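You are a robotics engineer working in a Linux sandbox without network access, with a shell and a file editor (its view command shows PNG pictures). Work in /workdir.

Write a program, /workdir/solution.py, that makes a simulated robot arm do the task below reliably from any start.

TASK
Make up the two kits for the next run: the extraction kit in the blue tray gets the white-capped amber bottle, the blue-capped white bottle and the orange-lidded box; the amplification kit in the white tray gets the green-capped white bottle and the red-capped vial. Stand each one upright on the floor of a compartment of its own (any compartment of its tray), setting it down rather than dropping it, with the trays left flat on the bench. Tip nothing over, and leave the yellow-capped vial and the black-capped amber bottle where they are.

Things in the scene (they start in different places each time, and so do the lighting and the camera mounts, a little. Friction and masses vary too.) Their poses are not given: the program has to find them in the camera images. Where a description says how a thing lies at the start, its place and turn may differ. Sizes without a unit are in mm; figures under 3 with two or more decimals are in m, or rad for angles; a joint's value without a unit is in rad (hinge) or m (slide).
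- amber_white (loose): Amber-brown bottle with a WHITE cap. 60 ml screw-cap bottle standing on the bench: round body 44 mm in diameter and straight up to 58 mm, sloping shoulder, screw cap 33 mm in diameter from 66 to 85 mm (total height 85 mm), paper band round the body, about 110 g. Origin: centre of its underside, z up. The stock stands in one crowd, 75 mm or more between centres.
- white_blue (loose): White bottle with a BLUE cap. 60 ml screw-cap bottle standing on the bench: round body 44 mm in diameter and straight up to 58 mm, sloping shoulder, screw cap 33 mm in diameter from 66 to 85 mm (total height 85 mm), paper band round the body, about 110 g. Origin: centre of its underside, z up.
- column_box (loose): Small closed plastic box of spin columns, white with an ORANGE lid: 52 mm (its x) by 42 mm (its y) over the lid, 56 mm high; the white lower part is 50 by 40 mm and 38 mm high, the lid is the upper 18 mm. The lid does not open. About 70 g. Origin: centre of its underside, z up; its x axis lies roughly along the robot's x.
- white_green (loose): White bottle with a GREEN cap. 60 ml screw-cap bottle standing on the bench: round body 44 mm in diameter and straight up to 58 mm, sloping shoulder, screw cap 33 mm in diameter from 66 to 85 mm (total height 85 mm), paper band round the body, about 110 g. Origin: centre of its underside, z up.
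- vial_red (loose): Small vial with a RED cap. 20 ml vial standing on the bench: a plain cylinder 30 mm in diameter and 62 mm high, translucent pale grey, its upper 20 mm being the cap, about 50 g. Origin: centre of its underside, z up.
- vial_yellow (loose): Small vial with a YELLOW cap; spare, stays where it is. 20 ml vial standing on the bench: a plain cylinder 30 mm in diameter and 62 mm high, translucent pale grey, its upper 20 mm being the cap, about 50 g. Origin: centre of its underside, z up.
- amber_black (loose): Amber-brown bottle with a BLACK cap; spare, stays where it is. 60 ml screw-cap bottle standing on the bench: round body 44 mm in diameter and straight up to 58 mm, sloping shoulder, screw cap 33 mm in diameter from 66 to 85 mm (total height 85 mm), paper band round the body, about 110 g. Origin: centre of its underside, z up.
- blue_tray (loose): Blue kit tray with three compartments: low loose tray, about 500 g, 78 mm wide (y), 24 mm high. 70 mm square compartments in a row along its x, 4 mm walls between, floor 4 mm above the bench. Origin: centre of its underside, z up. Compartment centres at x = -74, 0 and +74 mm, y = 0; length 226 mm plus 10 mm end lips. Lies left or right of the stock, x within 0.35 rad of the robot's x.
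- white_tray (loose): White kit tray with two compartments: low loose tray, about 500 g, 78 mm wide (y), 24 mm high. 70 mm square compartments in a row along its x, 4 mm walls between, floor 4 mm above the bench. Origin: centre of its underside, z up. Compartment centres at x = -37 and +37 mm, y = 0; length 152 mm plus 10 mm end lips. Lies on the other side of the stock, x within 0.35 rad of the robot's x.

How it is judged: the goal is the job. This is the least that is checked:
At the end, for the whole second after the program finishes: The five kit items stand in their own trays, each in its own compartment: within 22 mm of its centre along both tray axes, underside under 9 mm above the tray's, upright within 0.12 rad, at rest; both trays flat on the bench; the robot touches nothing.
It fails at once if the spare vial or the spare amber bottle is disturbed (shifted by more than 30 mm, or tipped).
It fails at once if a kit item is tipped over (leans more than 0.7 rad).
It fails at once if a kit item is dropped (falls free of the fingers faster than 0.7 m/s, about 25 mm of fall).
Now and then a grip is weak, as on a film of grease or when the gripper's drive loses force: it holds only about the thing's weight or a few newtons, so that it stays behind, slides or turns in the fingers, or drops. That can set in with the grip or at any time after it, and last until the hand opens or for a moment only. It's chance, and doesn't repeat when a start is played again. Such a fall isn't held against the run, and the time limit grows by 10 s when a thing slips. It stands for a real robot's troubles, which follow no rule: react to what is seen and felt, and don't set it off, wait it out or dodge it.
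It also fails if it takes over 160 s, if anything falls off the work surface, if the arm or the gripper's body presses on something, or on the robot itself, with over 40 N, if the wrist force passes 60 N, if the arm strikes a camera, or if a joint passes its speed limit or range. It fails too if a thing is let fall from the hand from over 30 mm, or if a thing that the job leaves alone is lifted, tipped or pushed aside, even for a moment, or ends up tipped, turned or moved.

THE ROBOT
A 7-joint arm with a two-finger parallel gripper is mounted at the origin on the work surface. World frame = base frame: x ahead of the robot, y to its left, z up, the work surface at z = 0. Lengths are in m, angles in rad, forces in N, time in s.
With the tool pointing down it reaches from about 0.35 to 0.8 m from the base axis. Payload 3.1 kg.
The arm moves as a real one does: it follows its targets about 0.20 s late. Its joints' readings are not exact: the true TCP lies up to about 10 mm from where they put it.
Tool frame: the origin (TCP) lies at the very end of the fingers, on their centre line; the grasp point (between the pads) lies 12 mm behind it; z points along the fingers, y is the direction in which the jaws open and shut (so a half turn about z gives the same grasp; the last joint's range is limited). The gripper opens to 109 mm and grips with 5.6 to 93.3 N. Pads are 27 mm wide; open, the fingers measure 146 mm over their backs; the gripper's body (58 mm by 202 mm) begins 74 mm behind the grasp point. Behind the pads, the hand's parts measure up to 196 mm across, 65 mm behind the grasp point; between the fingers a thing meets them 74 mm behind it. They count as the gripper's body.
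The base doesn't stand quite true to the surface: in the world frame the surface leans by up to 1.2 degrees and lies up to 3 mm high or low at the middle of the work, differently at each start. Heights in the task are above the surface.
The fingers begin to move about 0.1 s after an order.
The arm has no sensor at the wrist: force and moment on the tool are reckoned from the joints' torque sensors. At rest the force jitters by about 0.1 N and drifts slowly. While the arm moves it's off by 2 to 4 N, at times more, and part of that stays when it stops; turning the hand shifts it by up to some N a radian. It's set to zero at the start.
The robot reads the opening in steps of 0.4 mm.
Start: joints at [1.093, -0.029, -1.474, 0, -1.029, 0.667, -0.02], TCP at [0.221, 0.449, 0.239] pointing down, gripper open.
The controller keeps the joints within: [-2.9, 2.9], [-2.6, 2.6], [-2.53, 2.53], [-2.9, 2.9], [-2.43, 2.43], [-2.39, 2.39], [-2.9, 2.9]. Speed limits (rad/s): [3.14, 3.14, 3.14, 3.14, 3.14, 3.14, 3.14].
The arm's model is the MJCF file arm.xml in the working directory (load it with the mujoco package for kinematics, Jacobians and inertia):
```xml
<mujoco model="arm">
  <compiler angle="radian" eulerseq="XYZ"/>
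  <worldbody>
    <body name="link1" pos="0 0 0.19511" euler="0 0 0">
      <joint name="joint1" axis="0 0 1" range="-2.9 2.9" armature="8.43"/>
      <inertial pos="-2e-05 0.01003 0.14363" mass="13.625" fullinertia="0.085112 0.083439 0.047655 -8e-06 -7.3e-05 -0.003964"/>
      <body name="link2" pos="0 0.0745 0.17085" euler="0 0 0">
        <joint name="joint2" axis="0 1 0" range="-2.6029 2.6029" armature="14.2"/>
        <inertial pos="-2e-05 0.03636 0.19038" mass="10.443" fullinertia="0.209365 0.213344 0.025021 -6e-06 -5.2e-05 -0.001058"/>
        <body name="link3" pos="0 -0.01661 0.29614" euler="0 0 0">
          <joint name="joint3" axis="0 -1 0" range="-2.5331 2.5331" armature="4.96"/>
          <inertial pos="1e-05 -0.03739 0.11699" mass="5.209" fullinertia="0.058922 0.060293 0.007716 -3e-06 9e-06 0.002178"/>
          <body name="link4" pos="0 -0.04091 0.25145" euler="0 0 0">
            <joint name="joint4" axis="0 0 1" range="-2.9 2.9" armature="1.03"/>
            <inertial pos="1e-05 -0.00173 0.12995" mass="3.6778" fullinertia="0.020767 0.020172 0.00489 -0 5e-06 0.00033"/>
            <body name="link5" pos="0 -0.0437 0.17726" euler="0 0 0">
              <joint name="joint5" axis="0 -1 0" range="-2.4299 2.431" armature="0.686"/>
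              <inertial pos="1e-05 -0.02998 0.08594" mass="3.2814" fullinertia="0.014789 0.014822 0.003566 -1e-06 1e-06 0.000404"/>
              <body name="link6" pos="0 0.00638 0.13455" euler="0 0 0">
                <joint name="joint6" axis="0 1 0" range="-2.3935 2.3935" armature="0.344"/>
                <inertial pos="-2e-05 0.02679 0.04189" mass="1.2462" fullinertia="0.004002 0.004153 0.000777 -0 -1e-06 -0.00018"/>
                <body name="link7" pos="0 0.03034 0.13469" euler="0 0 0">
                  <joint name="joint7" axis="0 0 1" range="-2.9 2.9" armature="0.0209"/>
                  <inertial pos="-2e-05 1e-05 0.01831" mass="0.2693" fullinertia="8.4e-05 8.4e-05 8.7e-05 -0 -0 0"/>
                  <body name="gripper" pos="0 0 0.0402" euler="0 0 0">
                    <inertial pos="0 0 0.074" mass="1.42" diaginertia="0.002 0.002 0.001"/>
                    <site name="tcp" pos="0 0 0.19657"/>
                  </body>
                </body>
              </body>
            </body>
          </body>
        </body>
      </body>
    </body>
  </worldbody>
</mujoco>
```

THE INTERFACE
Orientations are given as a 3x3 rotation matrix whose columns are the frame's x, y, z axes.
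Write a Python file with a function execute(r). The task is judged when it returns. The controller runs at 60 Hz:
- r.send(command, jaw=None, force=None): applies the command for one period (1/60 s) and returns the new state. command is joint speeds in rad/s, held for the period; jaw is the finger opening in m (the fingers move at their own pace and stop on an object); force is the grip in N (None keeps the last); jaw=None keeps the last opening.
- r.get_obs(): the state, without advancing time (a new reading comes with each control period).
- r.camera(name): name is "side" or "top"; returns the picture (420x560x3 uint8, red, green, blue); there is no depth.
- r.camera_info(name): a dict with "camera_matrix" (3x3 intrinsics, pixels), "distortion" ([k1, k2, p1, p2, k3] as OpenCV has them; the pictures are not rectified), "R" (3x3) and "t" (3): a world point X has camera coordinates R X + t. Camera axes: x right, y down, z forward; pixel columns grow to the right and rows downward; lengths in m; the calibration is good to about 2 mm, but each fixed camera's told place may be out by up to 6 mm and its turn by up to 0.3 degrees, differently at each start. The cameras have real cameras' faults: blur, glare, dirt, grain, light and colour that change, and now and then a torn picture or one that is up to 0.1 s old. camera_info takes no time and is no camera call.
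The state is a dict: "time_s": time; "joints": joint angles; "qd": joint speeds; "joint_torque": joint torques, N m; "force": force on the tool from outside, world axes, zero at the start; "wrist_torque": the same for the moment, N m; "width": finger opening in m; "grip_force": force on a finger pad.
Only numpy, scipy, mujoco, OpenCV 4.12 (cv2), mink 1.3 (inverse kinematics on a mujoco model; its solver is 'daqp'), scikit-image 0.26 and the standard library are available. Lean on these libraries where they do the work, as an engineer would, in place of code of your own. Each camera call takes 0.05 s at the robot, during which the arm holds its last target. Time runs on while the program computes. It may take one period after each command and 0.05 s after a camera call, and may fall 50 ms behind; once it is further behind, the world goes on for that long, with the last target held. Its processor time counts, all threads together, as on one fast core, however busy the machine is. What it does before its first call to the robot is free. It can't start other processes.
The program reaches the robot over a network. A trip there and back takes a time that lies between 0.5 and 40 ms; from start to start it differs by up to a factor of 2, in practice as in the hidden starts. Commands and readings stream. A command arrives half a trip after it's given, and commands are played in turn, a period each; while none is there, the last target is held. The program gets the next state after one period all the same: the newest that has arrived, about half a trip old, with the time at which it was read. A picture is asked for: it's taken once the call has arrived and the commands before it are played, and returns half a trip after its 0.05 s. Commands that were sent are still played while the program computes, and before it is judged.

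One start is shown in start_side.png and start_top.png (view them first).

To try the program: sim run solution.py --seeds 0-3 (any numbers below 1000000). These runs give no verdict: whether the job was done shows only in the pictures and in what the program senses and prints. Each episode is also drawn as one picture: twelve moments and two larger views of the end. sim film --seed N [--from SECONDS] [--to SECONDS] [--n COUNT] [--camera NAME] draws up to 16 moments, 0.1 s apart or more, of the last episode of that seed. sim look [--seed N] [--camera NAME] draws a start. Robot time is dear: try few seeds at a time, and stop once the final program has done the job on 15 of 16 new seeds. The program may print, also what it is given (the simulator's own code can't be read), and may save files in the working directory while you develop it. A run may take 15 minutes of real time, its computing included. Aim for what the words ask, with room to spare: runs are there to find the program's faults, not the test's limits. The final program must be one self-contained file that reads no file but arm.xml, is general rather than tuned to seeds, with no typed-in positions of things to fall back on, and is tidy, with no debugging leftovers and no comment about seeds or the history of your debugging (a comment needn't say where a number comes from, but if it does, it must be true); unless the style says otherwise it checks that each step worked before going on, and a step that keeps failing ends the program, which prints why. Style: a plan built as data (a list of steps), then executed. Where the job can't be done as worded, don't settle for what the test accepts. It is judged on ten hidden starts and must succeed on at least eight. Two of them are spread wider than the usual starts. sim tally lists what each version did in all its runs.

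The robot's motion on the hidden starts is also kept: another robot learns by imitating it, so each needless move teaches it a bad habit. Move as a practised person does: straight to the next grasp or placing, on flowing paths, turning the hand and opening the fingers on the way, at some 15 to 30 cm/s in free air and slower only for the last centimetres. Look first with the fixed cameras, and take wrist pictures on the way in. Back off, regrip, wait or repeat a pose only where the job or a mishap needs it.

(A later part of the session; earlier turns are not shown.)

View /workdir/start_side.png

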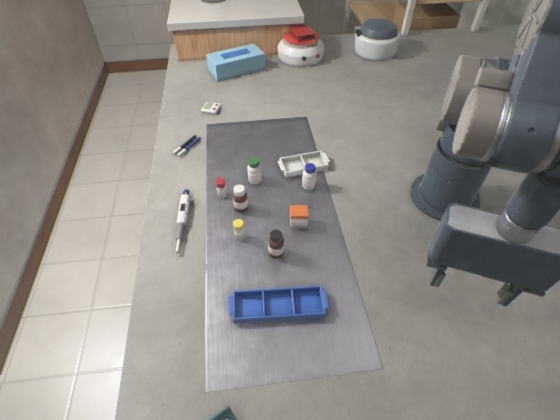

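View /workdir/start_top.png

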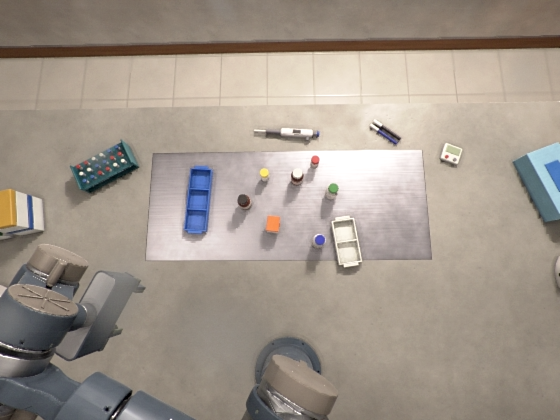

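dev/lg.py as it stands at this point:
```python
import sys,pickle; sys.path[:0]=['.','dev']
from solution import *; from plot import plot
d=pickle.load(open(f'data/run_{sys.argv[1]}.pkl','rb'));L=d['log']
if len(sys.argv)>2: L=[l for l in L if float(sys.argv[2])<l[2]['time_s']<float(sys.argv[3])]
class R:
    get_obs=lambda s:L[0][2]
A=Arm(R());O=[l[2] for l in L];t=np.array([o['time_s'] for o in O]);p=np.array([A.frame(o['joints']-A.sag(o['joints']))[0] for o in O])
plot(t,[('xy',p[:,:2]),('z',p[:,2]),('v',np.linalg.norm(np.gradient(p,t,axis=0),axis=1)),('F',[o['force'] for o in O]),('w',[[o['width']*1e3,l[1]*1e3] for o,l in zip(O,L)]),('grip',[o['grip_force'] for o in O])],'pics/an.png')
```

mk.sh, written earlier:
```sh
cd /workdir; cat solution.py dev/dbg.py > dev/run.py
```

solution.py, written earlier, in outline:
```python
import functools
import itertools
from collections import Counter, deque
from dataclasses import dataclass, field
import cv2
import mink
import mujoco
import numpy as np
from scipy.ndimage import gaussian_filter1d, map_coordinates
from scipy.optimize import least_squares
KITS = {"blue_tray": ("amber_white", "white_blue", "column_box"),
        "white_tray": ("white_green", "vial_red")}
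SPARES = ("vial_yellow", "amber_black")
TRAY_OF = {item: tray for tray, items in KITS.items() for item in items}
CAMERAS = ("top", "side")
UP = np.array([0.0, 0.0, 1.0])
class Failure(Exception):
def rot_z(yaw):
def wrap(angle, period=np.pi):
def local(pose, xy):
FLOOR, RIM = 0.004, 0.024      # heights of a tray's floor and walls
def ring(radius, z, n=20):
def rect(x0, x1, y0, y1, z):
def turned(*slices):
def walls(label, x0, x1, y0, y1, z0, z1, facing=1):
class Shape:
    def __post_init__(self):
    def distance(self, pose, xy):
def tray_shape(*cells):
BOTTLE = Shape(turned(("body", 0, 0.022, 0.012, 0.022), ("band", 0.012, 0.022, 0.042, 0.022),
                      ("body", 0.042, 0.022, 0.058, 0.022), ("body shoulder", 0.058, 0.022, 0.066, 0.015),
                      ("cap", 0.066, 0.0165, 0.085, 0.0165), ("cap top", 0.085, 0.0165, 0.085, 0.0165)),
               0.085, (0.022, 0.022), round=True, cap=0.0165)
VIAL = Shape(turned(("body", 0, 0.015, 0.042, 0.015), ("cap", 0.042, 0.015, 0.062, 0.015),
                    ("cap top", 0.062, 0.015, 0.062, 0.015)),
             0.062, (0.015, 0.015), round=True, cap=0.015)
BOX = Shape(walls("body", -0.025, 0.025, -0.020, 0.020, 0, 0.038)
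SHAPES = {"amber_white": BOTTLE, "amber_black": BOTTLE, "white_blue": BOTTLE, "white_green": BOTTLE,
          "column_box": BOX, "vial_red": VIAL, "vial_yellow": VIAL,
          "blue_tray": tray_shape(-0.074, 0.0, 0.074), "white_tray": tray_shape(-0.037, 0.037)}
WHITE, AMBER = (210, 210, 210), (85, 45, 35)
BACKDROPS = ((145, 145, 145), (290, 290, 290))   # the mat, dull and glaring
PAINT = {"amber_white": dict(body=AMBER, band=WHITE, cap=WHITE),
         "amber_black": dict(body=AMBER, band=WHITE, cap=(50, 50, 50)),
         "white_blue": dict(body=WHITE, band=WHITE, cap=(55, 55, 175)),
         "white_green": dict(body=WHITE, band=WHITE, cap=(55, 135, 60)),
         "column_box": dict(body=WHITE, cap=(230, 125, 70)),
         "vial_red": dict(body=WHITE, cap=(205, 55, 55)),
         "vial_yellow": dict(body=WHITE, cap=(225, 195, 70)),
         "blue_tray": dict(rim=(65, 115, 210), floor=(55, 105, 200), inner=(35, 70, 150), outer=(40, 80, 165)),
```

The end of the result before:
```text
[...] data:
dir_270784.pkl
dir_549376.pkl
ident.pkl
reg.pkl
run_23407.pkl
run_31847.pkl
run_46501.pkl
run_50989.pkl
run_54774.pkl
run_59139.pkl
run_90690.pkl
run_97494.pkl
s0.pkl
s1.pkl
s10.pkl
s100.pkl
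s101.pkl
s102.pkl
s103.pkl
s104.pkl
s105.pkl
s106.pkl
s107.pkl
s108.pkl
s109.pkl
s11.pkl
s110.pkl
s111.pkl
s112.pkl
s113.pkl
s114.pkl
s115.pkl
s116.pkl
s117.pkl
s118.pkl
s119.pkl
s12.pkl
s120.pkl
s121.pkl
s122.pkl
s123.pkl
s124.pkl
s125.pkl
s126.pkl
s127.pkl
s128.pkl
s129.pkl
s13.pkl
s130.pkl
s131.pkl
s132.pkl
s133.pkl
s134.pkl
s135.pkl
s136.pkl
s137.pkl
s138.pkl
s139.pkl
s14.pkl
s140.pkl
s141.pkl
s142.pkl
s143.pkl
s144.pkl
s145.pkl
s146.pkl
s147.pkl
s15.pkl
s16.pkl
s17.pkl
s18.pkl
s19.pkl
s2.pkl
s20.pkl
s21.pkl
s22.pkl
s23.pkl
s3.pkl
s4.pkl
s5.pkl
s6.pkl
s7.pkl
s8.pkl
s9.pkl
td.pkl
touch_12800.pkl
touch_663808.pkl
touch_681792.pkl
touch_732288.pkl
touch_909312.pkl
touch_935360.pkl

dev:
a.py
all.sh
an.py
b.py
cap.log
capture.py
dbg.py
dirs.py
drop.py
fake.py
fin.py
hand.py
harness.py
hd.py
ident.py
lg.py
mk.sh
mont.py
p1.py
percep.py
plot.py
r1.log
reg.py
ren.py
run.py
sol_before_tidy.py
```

```bash
cd /workdir && sim film --seed 301 --from 26.3 --to 28.6 --n 12 --camera side; sh dev/mk.sh; sim run dev/run.py --seeds 301,305
```

```text
picture: /workdir/pics/part_2_301.png
seed 301: ran (30.47 s, 0.96 s of it while the program computed)
  peaks (forces smoothed over 0.04 s; joint_speed as a share of its limit): {'wrist_N': 19.39, 'joint_speed': 0.29}
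  printed:
    3.8 pick vial_red [0.469 0.076] w=29.4 room=49 F=19.8 yaw=4.28 | 6.0 lower [0.417 0.276] room=46 yaw=4.28 early 7.0
    8.0 pick white_blue [0.43  0.179] w=43.4 room=38 F=20.0 yaw=4.28 | 11.3 lower [ 0.485 -0.372] room=183 yaw=4.28 early -2.3
    14.2 pick amber_white [ 0.561 -0.055] w=43.4 room=73 F=20.0 yaw=4.28 | 16.8 lower [ 0.629 -0.407] room=72 yaw=4.28 early -2.5
    20.0 pick white_green [ 0.693 -0.009] w=43.1 room=92 F=20.0 yaw=4.28 | 22.6 lower [0.489 0.296] room=19 yaw=4.28 early 8.3
    pick went wrong, column_box: the fingers closed to 54 mm
      seen column_box [0.49] [0. 0. 0.];  seen column_box [0.94, 0.55] [ 2.   2.  -1.6];  seen white_green [0.84, 0.81] [ 2. -2.  0.];  seen white_blue [0.25, 0.45] [0. 0. 0.];Stopped: white_blue is not seen standing anywhere
    dips [(3.5, 0.0), (5.0, 4.8)]
    id 67949 t 29.2
seed 305: ran (35.19 s, 1.54 s of it while the program computed)
  peaks (forces smoothed over 0.04 s; joint_speed as a share of its limit): {'wrist_N': 18.19, 'joint_speed': 0.32}
  printed:
    4.9 pick amber_white [ 0.522 -0.103] w=43.4 room=29 F=20.0 yaw=4.28 | 7.7 lower [0.488 0.247] room=125 yaw=4.28 early 3.1
    10.1 pick white_green [0.523 0.065] w=43.1 room=22 F=20.0 yaw=4.28 | 13.1 lower [ 0.427 -0.294] room=129 yaw=4.28 early -1.8
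    15.7 pick column_box [ 0.657 -0.152] w=51.9 room=26 F=20.0 yaw=4.31 | 16.2 lower [0.561 0.26 ] room=37 yaw=3.33 early None
    18.9 lower [0.561 0.26 ] room=37 yaw=3.33 early 6.3
    21.4 pick vial_red [0.706 0.017] w=29.4 room=130 F=20.0 yaw=3.32 | 24.5 lower [ 0.356 -0.272] room=29 yaw=3.32 early -3.0
    27.1 pick white_blue [ 0.577 -0.187] w=43.1 room=107 F=20.0 yaw=3.32 | 30.2 lower [0.416 0.233] room=37 yaw=3.32 early 2.9
      seen amber_white [0.39] [0. 0. 0.];inspect went wrong, amber_white: it is not seen standing in its compartment
      seen amber_white [0.39] [0. 0. 0.];  seen amber_white [0.82, 0.38] [2. 0. 0.];  seen column_box [0.95, 0.61] [2. 2. 0.];  seen white_green [0.74, 0.67] [-2.  0.  0.];  seen white_blue [0.86, 0.23] [2. 4. 0.];  seen vial_yellow [0.95, 0.7] [2. 0. 0.];  seen vial_red [0.88, 0.82] [-2.  2.  0.];  seen amber_black [0.86, 0.78] [ 2. -2.  0.];  seen amber_white [0.82] [2. 2. 0.];  seen white_blue [0.87] [2. 0. 0.];  seen column_box [0.95] [0. 4. 0.];  seen white_green [0.72] [2. 0. 0.];  seen vial_red [0.87] [ 0. -2.  0.];Both kits are made up.
    dips [(4.6, 0.0), (16.2, 4.3)]
    id 59803 t 33.9
seed 301 drawn, picture: /workdir/pics/film_119_301.png
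seed 305 drawn, picture: /workdir/pics/film_119_305.png
2 run
```

View /workdir/pics/part_2_301.png

```bash
cd /workdir && cat dev/tp.py dev/fake.py dev/reg.py; ls -t data/run_* | head -20; python dev/lg.py 67949
```

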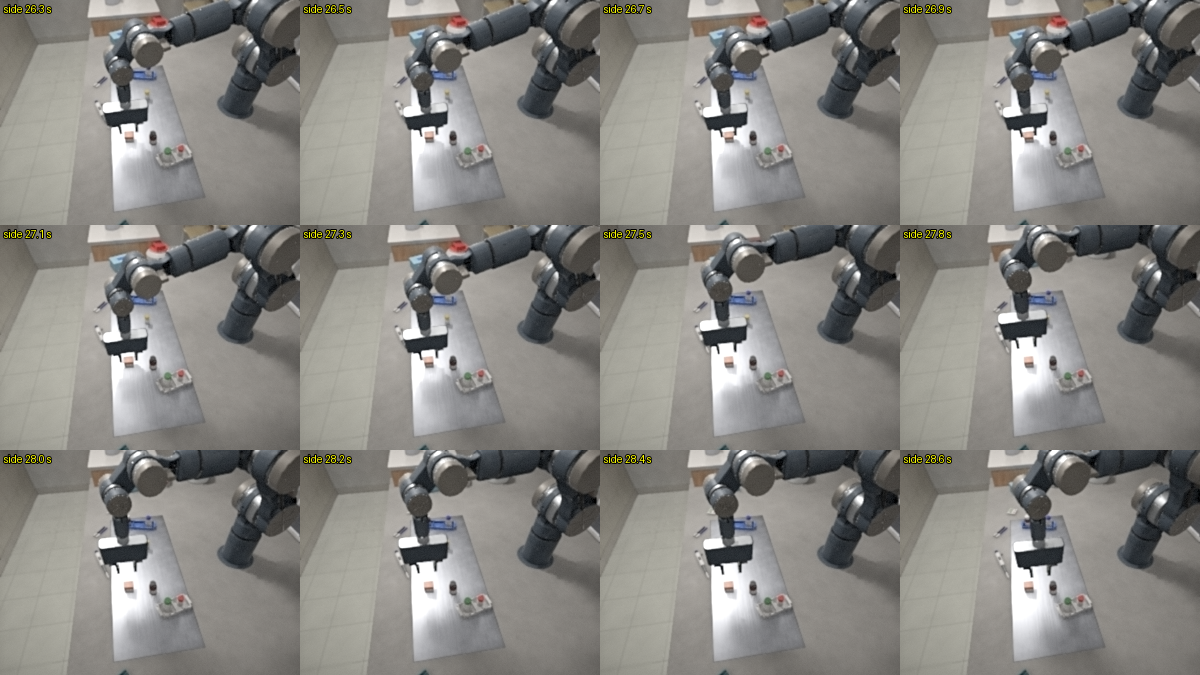

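```text
import os; os.environ['OMP_NUM_THREADS']=os.environ['OPENBLAS_NUM_THREADS']='1'
import sys,pickle,time; sys.path[:0]=['.','dev']
import solution; from solution import *
np.set_printoptions(precision=2,suppress=True,linewidth=200)
tiles=[];seeds=list(map(int,sys.argv[1:]))
for s in seeds:
    d=pickle.load(open(f'data/s{s}.pkl','rb'))
    class R: get_obs=lambda s:d['obs']
    A=Arm(R());res=[]
    for fr in (slice(2,4),slice(0,2)):
        cams=[Camera(d['info'][c]) for c in CAMERAS]
        views=[View(c,d[n][fr],A.hulls(A.joints)) for c,n in zip(cams,CAMERAS)]
        S=Scene(cams);un=S.survey(views);b=S.bench;res.append(np.array([S.pose[n] for n in SHAPES]))
    sc=np.array([(S.match_tray(views,n,S.pose[n]) if n in KITS else S.match_item(views,n,S.pose[n]))[0] for n in SHAPES])
    sw=sc[0]+sc[1]-S.match_item(views,'amber_white',S.pose['amber_black'])[0]-S.match_item(views,'amber_black',S.pose['amber_white'])[0]
    miss=[np.linalg.norm(x.camera.project(b.at(x.pose,x.height))-x.pixel) for x in S.sightings]
    df=res[0]-res[1]
    print(s,un,sc,f'swap {sw:.2f} n {len(miss)} miss {max(miss):.1f}@{np.argmax(miss)} rep {np.abs(df[:,:2]).max()*1e3:.1f} {np.abs(wrap(df[:,2])).max():.2f} slope',b.slope*1e3)
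    row=[]
    for k,(v,(x0,x1,y0,y1)) in enumerate(zip(views,((130,450,130,310),(170,410,100,380)))):
        K=3;im=cv2.resize(v.image.clip(0,255).astype(np.uint8)[...,::-1],None,fx=K,fy=K,interpolation=cv2.INTER_CUBIC)
        for n,p in S.pose.items():
            for l,pts,_ in SHAPES[n].parts:
                if l in('cap top','rim'):
                    uv=(v.camera.project(pts@b.frame(p[2]).T+b.at(p))+.5)*K-.5
                    cv2.polylines(im,[cv2.convexHull((uv*16).astype(np.int32))],True,(0,255,255) if n=='amber_black' else (255,0,255),1,cv2.LINE_AA,4)
        im=im[y0*K:y1*K,x0*K:x1*K].copy(); cv2.putText(im,str(s),(5,30),0,1,(0,0,255),2);row.append(im)
    tiles.append(row)
for j in range(2):
    t=[r[j] for r in tiles];n=3+j;t+=[t[0]*0]*(-len(t)%n)
    im=np.vstack([np.hstack(t[i:i+n]) for i in range(0,len(t),n)])
    cv2.imwrite(f'pics/f{j}_{seeds[0]}.png',cv2.resize(im,None,fx=.66,fy=.66,interpolation=cv2.INTER_AREA))
# kinematic stand-in for the robot, fed with recorded start pictures: catches code errors and path faults offline
import os; os.environ['OMP_NUM_THREADS']=os.environ['OPENBLAS_NUM_THREADS']='1'
import sys,pickle,time; sys.path.insert(0,'.')
import solution as S; from solution import *
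class Fake:
    def __init__(s,d): s.d=d;s.c=START.copy();s.a=START.copy();s.q=START.copy();s.t=0;s.w=.109;s.h=deque([START.copy()]*4,maxlen=4);s.k=0;s.job=None;s.tr=[];s.last=time.process_time();s.slow=[]
    def get_obs(s): return dict(time_s=s.t,joints=s.q.copy(),width=s.w,grip_force=20.,force=np.array([0,0,s.__dict__.get('f',0.)]))
    def camera_info(s,n): return s.d['info'][n]
    def camera(s,n): s.k+=1;s.t+=.05;return s.d[n][s.k%4]
    def send(s,v,jaw=None,force=None):
        dt=time.process_time()-s.last
        if dt>.03:s.slow.append(round(dt,2))
        s.c=s.c+v/60;s.h.append(s.c);s.a+=(s.h[0]-s.a)*.21;s.q+=(s.a-s.q)*.21;s.t+=1/60
        J=s.job;stop=J.__dict__.get('ew',0)
        s.w+=np.clip(max(jaw,stop)-s.w,-.003,.003)
        p,R=J.arm.frame(s.q-J.arm.sag(s.q));s.f=max(0,(J.scene.bench.level(p[:2])+.036-p[2])*1e4) if jaw==0 and J.scene.cell_at(p) else 0
        s.tr.append(np.r_[s.t,p,yaw_of(R),np.abs(v).max(),s.q,np.linalg.norm(p-J.arm.goal[0])]);s.last=time.process_time()
        return s.get_obs()
bg=S.best_grip
if __name__=='__main__':
  for seed in map(int,sys.argv[1:]):
    F=Fake(pickle.load(open(f'data/s{seed}.pkl','rb')));J=F.job=Job(F);rooms=[]
    def b(*a):
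        g=bg(*a);J.ew=g.width;rooms.append(round(min(g.room,.099)*1e3));return g
    S.best_grip=b;Scene.confirm=lambda *a:True
    J.run();tr=np.array(F.tr)
    print(seed,'T',round(F.t,1),'vmax',tr[:,5].max().round(2),'rooms',rooms,'slow',F.slow,'zmax',tr[100:,3].max().round(3),'q7',np.abs(tr[:,12]).max().round(1))
  sys.path.insert(0,'dev');from plot import plot
  plot(tr[:,0],[('xy',tr[:,1:3]),('z',tr[:,3]),('v',np.linalg.norm(np.gradient(tr[:,1:4],axis=0),axis=1)*60),('yaw',tr[:,4]),('q',tr[:,6:13])],'pics/an.png')
import os; os.environ['OMP_NUM_THREADS']=os.environ['OPENBLAS_NUM_THREADS']='1'
import sys,pickle,glob; sys.path[:0]=['.','dev']
from solution import *
np.set_printoptions(precision=1,suppress=True,linewidth=200)
rows=[]
for f in (sys.argv[1:] or glob.glob('data/run_*')):
    d=pickle.load(open(f,'rb'));L=d['log']
    class R: get_obs=lambda s:L[0][2]
    A=Arm(R());S=Scene([Camera(d['info'][c]) for c in CAMERAS]);P=d['pics']
    tq=lambda o:o['joints']-A.sag(o['joints'])
    S.survey([View(c,[p[2] for p in P[2*k:2*k+2]],A.hulls(tq(P[0][1]))) for k,c in enumerate(S.cameras)])
    start={n:p.copy() for n,p in S.pose.items()}
    V=[View(c,[p[2]],A.hulls(tq(p[1]))) for c,p in zip(S.cameras,P[-2:])]
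    jaw=np.array([l[1] for l in L]);cl=np.flatnonzero((jaw[1:]==0)&(jaw[:-1]>0))+1;op=np.flatnonzero((jaw[1:]>0)&(jaw[:-1]==0))+1
    for a,b in zip(cl,op):
        qa,qb=tq(L[a+22][2]),tq(L[b][2]);pa,Ra=A.frame(qa);pb,Rb=A.frame(qb)
        n=min(TRAY_OF,key=lambda n:np.linalg.norm(start[n][:2]-pa[:2]))
        if not S.cell_at(pb) or np.linalg.norm(start[n][:2]-pa[:2])>.004: continue
        S.pose[n]=np.r_[pb[:2],0.]
        if not S.confirm(V,n): continue
        v=S.showing(V[:1],n)
        if not v: continue
        S.measure(v,n);c=S.cell(*S.cell_at(pb))
        e=S.pose[n][:2]-c[:2];early=(pb[2]-S.bench.level(pb[:2])-FLOOR)-(pa[2]-S.bench.level(pa[:2]))
        rows.append(dict(f=f,n=n,e=e*1e3,l=local(c,S.pose[n][:2])*1e3,early=early*1e3,pa=pa,pb=pb,Ra=Ra,Rb=Rb,nv=len(v),ta=(pa[:2]-start[n][:2])*1e3,tb=(pb[:2]-c[:2])*1e3))
pickle.dump(rows,open('data/reg.pkl','wb'))
for k in('e','l','ta','tb','early'):
    for sg in(1,-1):
        x=np.array([r[k] for r in rows if r['pb'][1]*sg>0]);print(k,sg,len(x),x.mean(0).round(1),x.std(0).round(1),np.abs(x).max(0).round(1))
A=[];y=[]
def basis(p):
    u=p[:2]/np.linalg.norm(p[:2]);return np.c_[np.eye(2),u,[-u[1],u[0]]]
for r in rows:
    xa,xb,yb=r['Ra'][:2,0],r['Rb'][:2,0],r['Rb'][:2,1];e=r['e']-r['tb']
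    A+=[yb@basis(r['pb']),xb@basis(r['pb'])-xa@basis(r['pa'])];y+=[yb@e,xb@e+xa@r['ta']]
A=np.array(A);y=np.array(y)
for cols in([0,1],[2,3],[0,1,2,3]):
    x=np.linalg.lstsq(A[:,cols],y,rcond=None)[0];print(cols,x,y.reshape(-1,2).std(0),(y-A[:,cols]@x).reshape(-1,2).std(0))
A=np.array([np.r_[1,(r['pb']-r['pa'])[:2]] for r in rows]);y=np.array([r['early'] for r in rows]);x=np.linalg.lstsq(A,y,rcond=None)[0];print(x,(y-A@x).std())
data/run_59803.pkl
data/run_67949.pkl
data/run_54774.pkl
data/run_90690.pkl
data/run_59139.pkl
data/run_23407.pkl
data/run_97494.pkl
data/run_50989.pkl
data/run_46501.pkl
data/run_31847.pkl
```

```bash
cd /workdir && cat > dev/bx.py <<'E'
import os; os.environ['OMP_NUM_THREADS']=os.environ['OPENBLAS_NUM_THREADS']='1'
import sys,pickle,glob; sys.path[:0]=['.','dev']
from solution import *
from multiprocessing import Pool
np.set_printoptions(precision=2,suppress=True,linewidth=200)
def load(f):
    d=pickle.load(open(f,'rb'))
    if 'log' in d:
        P=d['pics'];obs=P[0][1];fr=[[p[2] for p in P[2*k:2*k+2]] for k in (0,1)]
    else: obs=d['obs'];fr=[d[n][:2] for n in CAMERAS]
    class R: get_obs=lambda s:obs
    A=Arm(R());S=Scene([Camera(d['info'][c]) for c in CAMERAS])
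    V=[View(c,x,A.hulls(A.joints)) for c,x in zip(S.cameras,fr)];S.survey(V);return d,A,S,V
def go(f):
    d,A,S,V=load(f);p=S.pose['column_box'];o=[]
    for t in (0,np.pi/2):
        q=p+[0,0,t]
        o.append([match(V,'column_box',q,S.bench,0,.005)[0]]+[refine(v,BOX,q,S.bench,0,v.clear)[1] for v in V])
    return f"{f} yaw {wrap(p[2]):.2f} {np.array(o[0])} {np.array(o[0])-o[1]}"
if __name__=='__main__':
    with Pool(8) as p: print('\n'.join(p.map(go,sorted(glob.glob('data/s*.pkl')+glob.glob('data/run_*')))))
E
nproc; python dev/bx.py; python dev/lg.py 67949 23 27
```

View /workdir/pics/an.png

```text
4
data/run_23407.pkl yaw -0.26 [0.95 0.96 0.91] [0.1  0.13 0.09]
data/run_31847.pkl yaw 0.04 [0.94 0.95 0.94] [0.13 0.16 0.11]
data/run_46501.pkl yaw -0.20 [0.92 0.92 0.75] [0.12 0.11 0.13]
data/run_50989.pkl yaw -0.23 [0.93 0.89 0.89] [0.08 0.14 0.05]
data/run_54774.pkl yaw -0.47 [0.88 0.87 0.92] [0.07 0.1  0.05]
data/run_59139.pkl yaw 0.69 [0.95 0.97 0.91] [0.08 0.12 0.08]
data/run_59803.pkl yaw -0.41 [0.9  0.94 0.88] [0.05 0.1  0.06]
data/run_67949.pkl yaw -1.53 [0.66 0.84 0.87] [-0.05 -0.1  -0.02]
data/run_90690.pkl yaw 0.06 [0.95 0.96 0.89] [0.12 0.16 0.13]
data/run_97494.pkl yaw 0.45 [0.97 0.95 0.96] [0.08 0.11 0.09]
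data/s0.pkl yaw -0.55 [0.96 0.96 0.93] [0.1  0.15 0.07]
data/s1.pkl yaw 0.44 [0.96 0.96 0.93] [0.09 0.12 0.04]
data/s10.pkl yaw -0.26 [0.97 0.97 0.94] [0.11 0.17 0.07]
data/s100.pkl yaw -0.34 [0.95 0.95 0.92] [0.08 0.11 0.06]
data/s101.pkl yaw -0.24 [0.91 0.95 0.9 ] [0.1  0.12 0.08]
data/s102.pkl yaw -0.03 [0.83 0.94 0.73] [0.1  0.11 0.08]
data/s103.pkl yaw -0.26 [0.96 0.95 0.93] [0.08 0.11 0.07]
data/s104.pkl yaw 0.30 [0.91 0.94 0.82] [0.09 0.1  0.07]
data/s105.pkl yaw -0.28 [0.93 0.9  0.91] [0.1  0.12 0.12]
data/s106.pkl yaw 0.10 [0.97 0.95 0.96] [0.12 0.13 0.12]
data/s107.pkl yaw 0.17 [0.94 0.96 0.84] [0.1  0.14 0.02]
data/s108.pkl yaw -0.05 [0.95 0.96 0.93] [0.13 0.17 0.09]
data/s109.pkl yaw 0.29 [0.91 0.87 0.85] [0.09 0.11 0.07]
data/s11.pkl yaw 0.12 [0.93 0.9  0.81] [0.09 0.1  0.01]
data/s110.pkl yaw -0.61 [0.85 0.85 0.75] [0.06 0.14 0.02]
data/s111.pkl yaw 0.29 [0.91 0.96 0.84] [0.08 0.18 0.09]
data/s112.pkl yaw 0.25 [0.94 0.96 0.9 ] [0.11 0.17 0.09]
data/s113.pkl yaw 0.26 [0.95 0.96 0.92] [0.1  0.11 0.05]
data/s114.pkl yaw 0.04 [0.94 0.93 0.95] [0.14 0.14 0.09]
data/s115.pkl yaw -0.50 [0.93 0.93 0.94] [0.06 0.12 0.09]
data/s116.pkl yaw -0.58 [0.96 0.94 0.94] [0.09 0.1  0.09]
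data/s117.pkl yaw -0.27 [0.92 0.95 0.83] [0.12 0.1  0.1 ]
data/s118.pkl yaw 0.66 [0.95 0.91 0.95] [0.09 0.13 0.1 ]
data/s119.pkl yaw 0.23 [0.85 0.95 0.67] [0.09 0.14 0.01]
data/s12.pkl yaw -0.22 [0.85 0.95 0.9 ] [0.08 0.1  0.08]
data/s120.pkl yaw -0.61 [0.94 0.92 0.91] [0.07 0.08 0.1 ]
data/s121.pkl yaw 0.32 [0.93 0.92 0.93] [0.08 0.09 0.11]
data/s122.pkl yaw 0.37 [0.91 0.9  0.93] [0.09 0.13 0.1 ]
data/s123.pkl yaw -0.60 [0.95 0.93 0.94] [0.07 0.11 0.08]
data/s124.pkl yaw -0.37 [0.72 0.93 0.75] [ 0.07  0.09 -0.01]
data/s125.pkl yaw -0.25 [0.97 0.95 0.95] [0.08 0.12 0.09]
data/s126.pkl yaw -0.56 [0.94 0.92 0.94] [0.08 0.13 0.05]
data/s127.pkl yaw -0.35 [0.92 0.91 0.79] [ 0.06  0.11 -0.01]
data/s128.pkl yaw -0.10 [0.91 0.94 0.91] [0.14 0.15 0.09]
data/s129.pkl yaw 0.36 [0.86 0.94 0.77] [0.1  0.12 0.13]
data/s13.pkl yaw 0.66 [0.93 0.9  0.95] [0.09 0.1  0.09]
data/s130.pkl yaw -0.01 [0.95 0.91 0.95] [0.16 0.07 0.11]
data/s131.pkl yaw 0.27 [0.95 0.96 0.93] [0.1  0.14 0.09]
data/s132.pkl yaw 0.57 [0.96 0.95 0.76] [0.09 0.17 0.02]
data/s133.pkl yaw 0.09 [0.96 0.94 0.83] [0.1  0.14 0.02]
data/s134.pkl yaw 0.34 [0.88 0.93 0.76] [0.09 0.14 0.06]
data/s135.pkl yaw -0.23 [0.97 0.97 0.94] [0.14 0.14 0.08]
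data/s136.pkl yaw 0.08 [0.96 0.97 0.92] [0.14 0.18 0.03]
data/s137.pkl yaw 0.18 [0.93 0.94 0.91] [0.1  0.12 0.09]
data/s138.pkl yaw -0.17 [0.95 0.94 0.95] [0.15 0.15 0.08]
data/s139.pkl yaw 0.19 [0.93 0.92 0.93] [0.1  0.07 0.14]
data/s14.pkl yaw -0.61 [0.87 0.92 0.86] [0.06 0.12 0.09]
data/s140.pkl yaw 0.02 [0.92 0.88 0.92] [0.14 0.16 0.06]
data/s141.pkl yaw -0.42 [0.97 0.96 0.92] [0.1  0.17 0.01]
data/s142.pkl yaw 0.43 [0.96 0.97 0.94] [0.08 0.11 0.05]
data/s143.pkl yaw -0.26 [0.88 0.91 0.89] [0.07 0.1  0.05]
data/s144.pkl yaw -0.42 [0.96 0.95 0.94] [0.1  0.12 0.13]
data/s145.pkl yaw 0.17 [0.97 0.95 0.92] [0.11 0.11 0.07]
data/s146.pkl yaw 0.06 [0.95 0.95 0.9 ] [0.11 0.1  0.07]
data/s147.pkl yaw -0.49 [0.82 0.94 0.83] [0.06 0.08 0.04]
data/s15.pkl yaw 0.67 [0.92 0.93 0.92] [0.08 0.11 0.1 ]
data/s16.pkl yaw 0.14 [0.84 0.95 0.92] [0.07 0.15 0.04]
data/s17.pkl yaw 0.15 [0.96 0.97 0.95] [0.1  0.16 0.05]
data/s18.pkl yaw 0.50 [0.91 0.93 0.9 ] [0.09 0.09 0.1 ]
data/s19.pkl yaw -0.34 [0.84 0.94 0.71] [0.08 0.15 0.07]
data/s2.pkl yaw -0.05 [0.97 0.95 0.96] [0.14 0.2  0.09]
data/s20.pkl yaw 0.17 [0.93 0.96 0.82] [0.1  0.1  0.09]
data/s21.pkl yaw -0.18 [0.92 0.86 0.92] [0.1  0.15 0.06]
data/s22.pkl yaw -0.55 [0.97 0.94 0.93] [0.08 0.17 0.05]
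data/s23.pkl yaw -0.33 [0.9  0.9  0.92] [0.09 0.14 0.09]
data/s3.pkl yaw 0.00 [0.93 0.92 0.94] [0.13 0.12 0.08]
data/s4.pkl yaw 0.04 [0.93 0.96 0.94] [0.13 0.12 0.12]
data/s5.pkl yaw -0.43 [0.93 0.95 0.92] [0.1  0.11 0.07]
data/s6.pkl yaw 0.75 [0.96 0.95 0.92] [0.08 0.11 0.09]
data/s7.pkl yaw 0.11 [0.92 0.88 0.92] [0.11 0.11 0.12]
data/s8.pkl yaw -0.68 [0.92 0.94 0.87] [0.06 0.1  0.05]
data/s9.pkl yaw 0.20 [0.93 0.89 0.93] [0.1  0.05 0.04]
```

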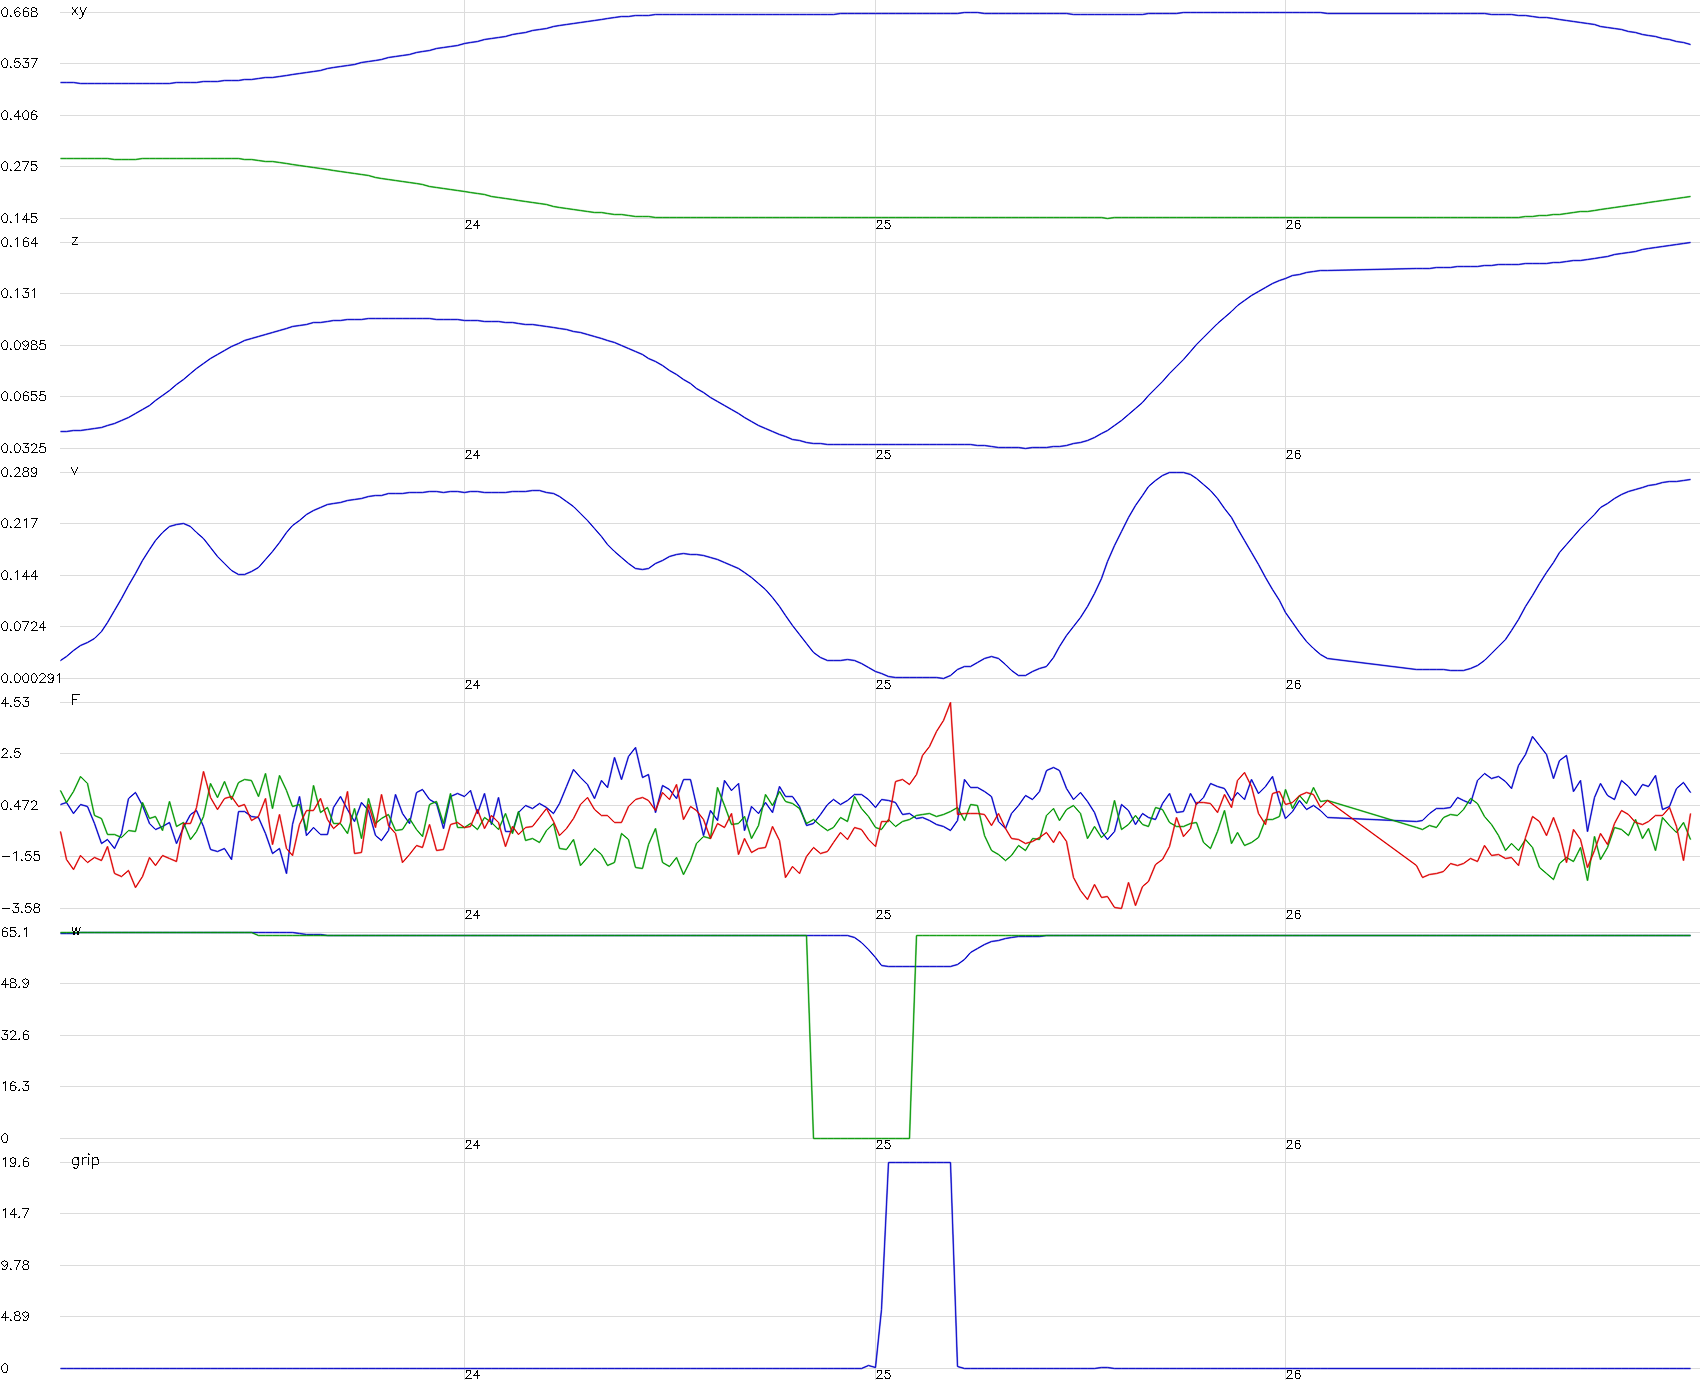

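```bash
cd /workdir && cat > dev/arr.py <<'E'
import sys; sys.path[:0]=['.','dev']
from bx import *
def change_score(before,view,name,pose,bench,gain=1.,st=.4):
    shape,camera=SHAPES[name],view.camera
    origin,R=bench.at(pose,FLOOR),bench.frame(pose[2])
    window=camera.window(shape.corners@R.T+origin,2)
    layers=camera.render(shape,origin,R,window)
    layers=layers[mask:=cv2.dilate(1-layers[...,-1],np.ones((3,3)))>.3]
    stress=np.array([st if name in HUES else 1,1,1])
    painted=layers[:,:-1]@np.array([PAINT[name][l.split()[0]] for l in shape.labels])@OPPONENT.T*gain
    best=0
    for sh in itertools.product(range(-4,5),repeat=2):
        was,now=(crop(v.channels,np.add(window,sh*2))[mask] for v in (before,view))
        a,b=(now-was)*stress,(painted-(1-layers[:,-1:])*was)*stress
        a=a-a.mean(0);b=b-b.mean(0)
        best=max(best,(a*b).sum()/np.sqrt((a*a).sum()*(b*b).sum()+1e-9))
    return best
def go(f):
    d,A,S,V0=load(f);L=d['log'];P=d['pics'];tq=lambda o:o['joints']-A.sag(o['joints'])
    start={n:p.copy() for n,p in S.pose.items()}
    jaw=np.array([l[1] for l in L]);cl=np.flatnonzero((jaw[1:]==0)&(jaw[:-1]>0))+1;op=np.flatnonzero((jaw[1:]>0)&(jaw[:-1]==0))+1
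    for a,b in zip(cl,op):
        pa,_=A.frame(tq(L[a+5][2]));pb,Rb=A.frame(tq(L[b][2]))
        n=min(TRAY_OF,key=lambda n:np.linalg.norm(S.pose[n][:2]-pa[:2]))
        S.pose[n]=np.r_[pb[:2],yaw_of(Rb)+np.pi/2*(L[b][2]['width']>.047)]
    out=[]
    for k,c in enumerate(CAMERAS):
        ps=[p for p in P[4:] if p[0]==c];p=ps[-1];v=View(S.cameras[k],[p[2]],A.hulls(tq(p[1])))
        e0,e1=(View(S.cameras[k],[P[2*k+i][2]],A.hulls(tq(P[0][1]))) for i in (0,1))
        for n in TRAY_OF:
            if not S.packed(n) or not S.showing([v],n): continue
            old=S.match_item([v],n,S.pose[n],.02)[0]
            wrong=[change_score(V0[k],v,n,S.pose[m],S.bench) for m in TRAY_OF if m!=n and S.packed(m) and TRAY_OF[m]==TRAY_OF[n]]
            free=[change_score(V0[k],v,n,S.cell(t,i),S.bench) for t in KITS for i in range(len(SHAPES[t].cells)) if (t,i) not in {S.cell_at(S.pose[m]) for m in TRAY_OF}]
            out.append(f"{n:12} {c:4} old {old:.2f} new {change_score(V0[k],v,n,S.pose[n],S.bench):.2f} empty {change_score(e0,e1,n,S.pose[n],S.bench):.2f} wrong {np.array(wrong)} free {np.array(free)} {f[9:14]}")
    return out
if __name__=='__main__':
    with Pool(4) as p: print('\n'.join(sorted(sum(p.map(go,sorted(glob.glob('data/run_*'))),[]))))
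E
python dev/arr.py
```

```text
amber_white  side old 0.38 new 0.46 empty 0.13 wrong [0.38 0.42] free [] 59803
amber_white  side old 0.49 new 0.81 empty 0.18 wrong [0.67] free [0.19] 67949
amber_white  side old 0.50 new 0.77 empty 0.00 wrong [0.58 0.55] free [] 23407
amber_white  side old 0.53 new 0.74 empty 0.00 wrong [0.69 0.53] free [] 46501
amber_white  side old 0.62 new 0.78 empty 0.03 wrong [0.46 0.36] free [] 50989
amber_white  side old 0.63 new 0.83 empty 0.08 wrong [0.57 0.53] free [] 31847
amber_white  side old 0.66 new 0.78 empty 0.14 wrong [0.47 0.56] free [] 59139
amber_white  side old 0.67 new 0.86 empty 0.14 wrong [0.35 0.6 ] free [] 90690
amber_white  side old 0.67 new 0.87 empty 0.05 wrong [0.33 0.56] free [] 97494
amber_white  top  old 0.52 new 0.83 empty 0.16 wrong [0.69] free [0.13] 67949
amber_white  top  old 0.74 new 0.86 empty 0.28 wrong [0.37 0.7 ] free [] 31847
amber_white  top  old 0.75 new 0.87 empty 0.12 wrong [0.35 0.64] free [] 54774
amber_white  top  old 0.77 new 0.82 empty 0.33 wrong [0.37 0.47] free [] 46501
amber_white  top  old 0.80 new 0.79 empty 0.12 wrong [0.34 0.6 ] free [] 23407
amber_white  top  old 0.82 new 0.90 empty 0.24 wrong [0.42 0.47] free [] 59803
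column_box   side old 0.64 new 0.67 empty 0.15 wrong [0.48 0.38] free [] 59803
column_box   side old 0.84 new 0.91 empty 0.00 wrong [0.86 0.73] free [] 23407
column_box   side old 0.87 new 0.90 empty 0.13 wrong [0.89 0.71] free [] 46501
column_box   side old 0.88 new 0.91 empty 0.12 wrong [0.82 0.77] free [] 31847
column_box   side old 0.88 new 0.92 empty 0.22 wrong [0.69 0.59] free [] 90690
column_box   side old 0.89 new 0.88 empty 0.11 wrong [0.78 0.73] free [] 59139
column_box   side old 0.91 new 0.93 empty 0.09 wrong [0.64 0.6 ] free [] 97494
column_box   top  old 0.93 new 0.94 empty 0.00 wrong [0.59 0.66] free [] 31847
column_box   top  old 0.93 new 0.95 empty 0.10 wrong [0.65 0.55] free [] 54774
column_box   top  old 0.94 new 0.94 empty 0.00 wrong [0.56 0.5 ] free [] 46501
column_box   top  old 0.94 new 0.94 empty 0.14 wrong [0.66 0.54] free [] 50989
column_box   top  old 0.95 new 0.96 empty 0.00 wrong [0.77 0.57] free [] 59803
vial_red     side old 0.78 new 0.75 empty 0.13 wrong [0.12] free [] 46501
vial_red     side old 0.83 new 0.73 empty 0.15 wrong [0.28] free [] 59803
vial_red     side old 0.86 new 0.82 empty 0.22 wrong [0.05] free [] 59139
vial_red     side old 0.89 new 0.86 empty 0.05 wrong [0.01] free [] 31847
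vial_red     side old 0.91 new 0.87 empty 0.05 wrong [0] free [0.27] 67949
vial_red     side old 0.91 new 0.94 empty 0.10 wrong [0] free [] 97494
vial_red     side old 0.93 new 0.89 empty 0.43 wrong [0.32] free [] 50989
vial_red     side old 0.93 new 0.90 empty 0.09 wrong [0.15] free [] 90690
vial_red     side old 0.94 new 0.91 empty 0.11 wrong [0] free [] 23407
vial_red     top  old 0.87 new 0.87 empty 0.47 wrong [0.05] free [] 59803
vial_red     top  old 0.92 new 0.90 empty 0.30 wrong [0.06] free [] 50989
vial_red     top  old 0.92 new 0.91 empty 0.18 wrong [0.04] free [] 90690
vial_red     top  old 0.93 new 0.90 empty 0.31 wrong [0.08] free [] 54774
vial_red     top  old 0.93 new 0.92 empty 0.14 wrong [0] free [] 97494
vial_red     top  old 0.93 new 0.92 empty 0.20 wrong [0.01] free [] 59139
vial_red     top  old 0.94 new 0.93 empty 0.19 wrong [0] free [0.24] 67949
vial_red     top  old 0.94 new 0.94 empty 0.12 wrong [0.03] free [] 23407
vial_red     top  old 0.95 new 0.93 empty 0.14 wrong [0.07] free [] 31847
vial_red     top  old 0.96 new 0.93 empty 0.12 wrong [0.1] free [] 46501
white_blue   side old 0.24 new 0.76 empty 0.12 wrong [0.33 0.38] free [] 59803
white_blue   side old 0.44 new 0.94 empty 0.00 wrong [0.75 0.74] free [] 23407
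white_blue   side old 0.45 new 0.94 empty 0.09 wrong [0.69] free [0.25] 67949
white_blue   side old 0.49 new 0.94 empty 0.00 wrong [0.7  0.76] free [] 46501
white_blue   side old 0.55 new 0.96 empty 0.00 wrong [0.76 0.72] free [] 31847
white_blue   side old 0.56 new 0.94 empty 0.26 wrong [0.74 0.73] free [] 59139
white_blue   side old 0.72 new 0.88 empty 0.13 wrong [0.35 0.46] free [] 50989
white_blue   side old 0.72 new 0.95 empty 0.04 wrong [0.63 0.73] free [] 97494
white_blue   side old 0.75 new 0.93 empty 0.55 wrong [0.66 0.69] free [] 90690
white_blue   top  old 0.24 new 0.42 empty 0.11 wrong [0.13] free [0.15] 67949
white_blue   top  old 0.69 new 0.91 empty 0.07 wrong [0.56 0.66] free [] 31847
white_blue   top  old 0.73 new 0.85 empty 0.23 wrong [0.48 0.59] free [] 23407
white_blue   top  old 0.73 new 0.89 empty 0.23 wrong [0.4  0.41] free [] 50989
white_blue   top  old 0.75 new 0.85 empty 0.32 wrong [0.32 0.64] free [] 46501
white_blue   top  old 0.79 new 0.89 empty 0.13 wrong [0.48 0.54] free [] 54774
white_blue   top  old 0.86 new 0.92 empty 0.27 wrong [0.47 0.53] free [] 59803
white_green  side old 0.41 new 0.38 empty 0.06 wrong [0.1] free [] 46501
white_green  side old 0.66 new 0.68 empty 0.14 wrong [0.08] free [] 59803
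white_green  side old 0.69 new 0.45 empty 0.03 wrong [0] free [] 59139
white_green  side old 0.79 new 0.73 empty 0.00 wrong [0] free [] 31847
white_green  side old 0.80 new 0.76 empty 0.32 wrong [0.08] free [] 50989
white_green  side old 0.80 new 0.85 empty 0.09 wrong [0.13] free [] 97494
white_green  side old 0.81 new 0.79 empty 0.20 wrong [0.17] free [] 54774
white_green  side old 0.81 new 0.81 empty 0.17 wrong [0] free [0.34] 67949
white_green  side old 0.85 new 0.79 empty 0.15 wrong [0.16] free [] 90690
white_green  side old 0.86 new 0.80 empty 0.30 wrong [0.03] free [] 23407
white_green  top  old 0.70 new 0.63 empty 0.31 wrong [0] free [] 50989
white_green  top  old 0.73 new 0.71 empty 0.05 wrong [0.13] free [] 59803
white_green  top  old 0.84 new 0.83 empty 0.06 wrong [0.04] free [] 59139
white_green  top  old 0.84 new 0.83 empty 0.14 wrong [0] free [] 90690
white_green  top  old 0.84 new 0.86 empty 0.23 wrong [0.08] free [0.28] 67949
white_green  top  old 0.87 new 0.89 empty 0.22 wrong [0] free [] 97494
white_green  top  old 0.88 new 0.89 empty 0.16 wrong [0.07] free [] 46501
white_green  top  old 0.88 new 0.90 empty 0.11 wrong [0] free [] 23407
white_green  top  old 0.90 new 0.91 empty 0.20 wrong [0.02] free [] 31847
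```

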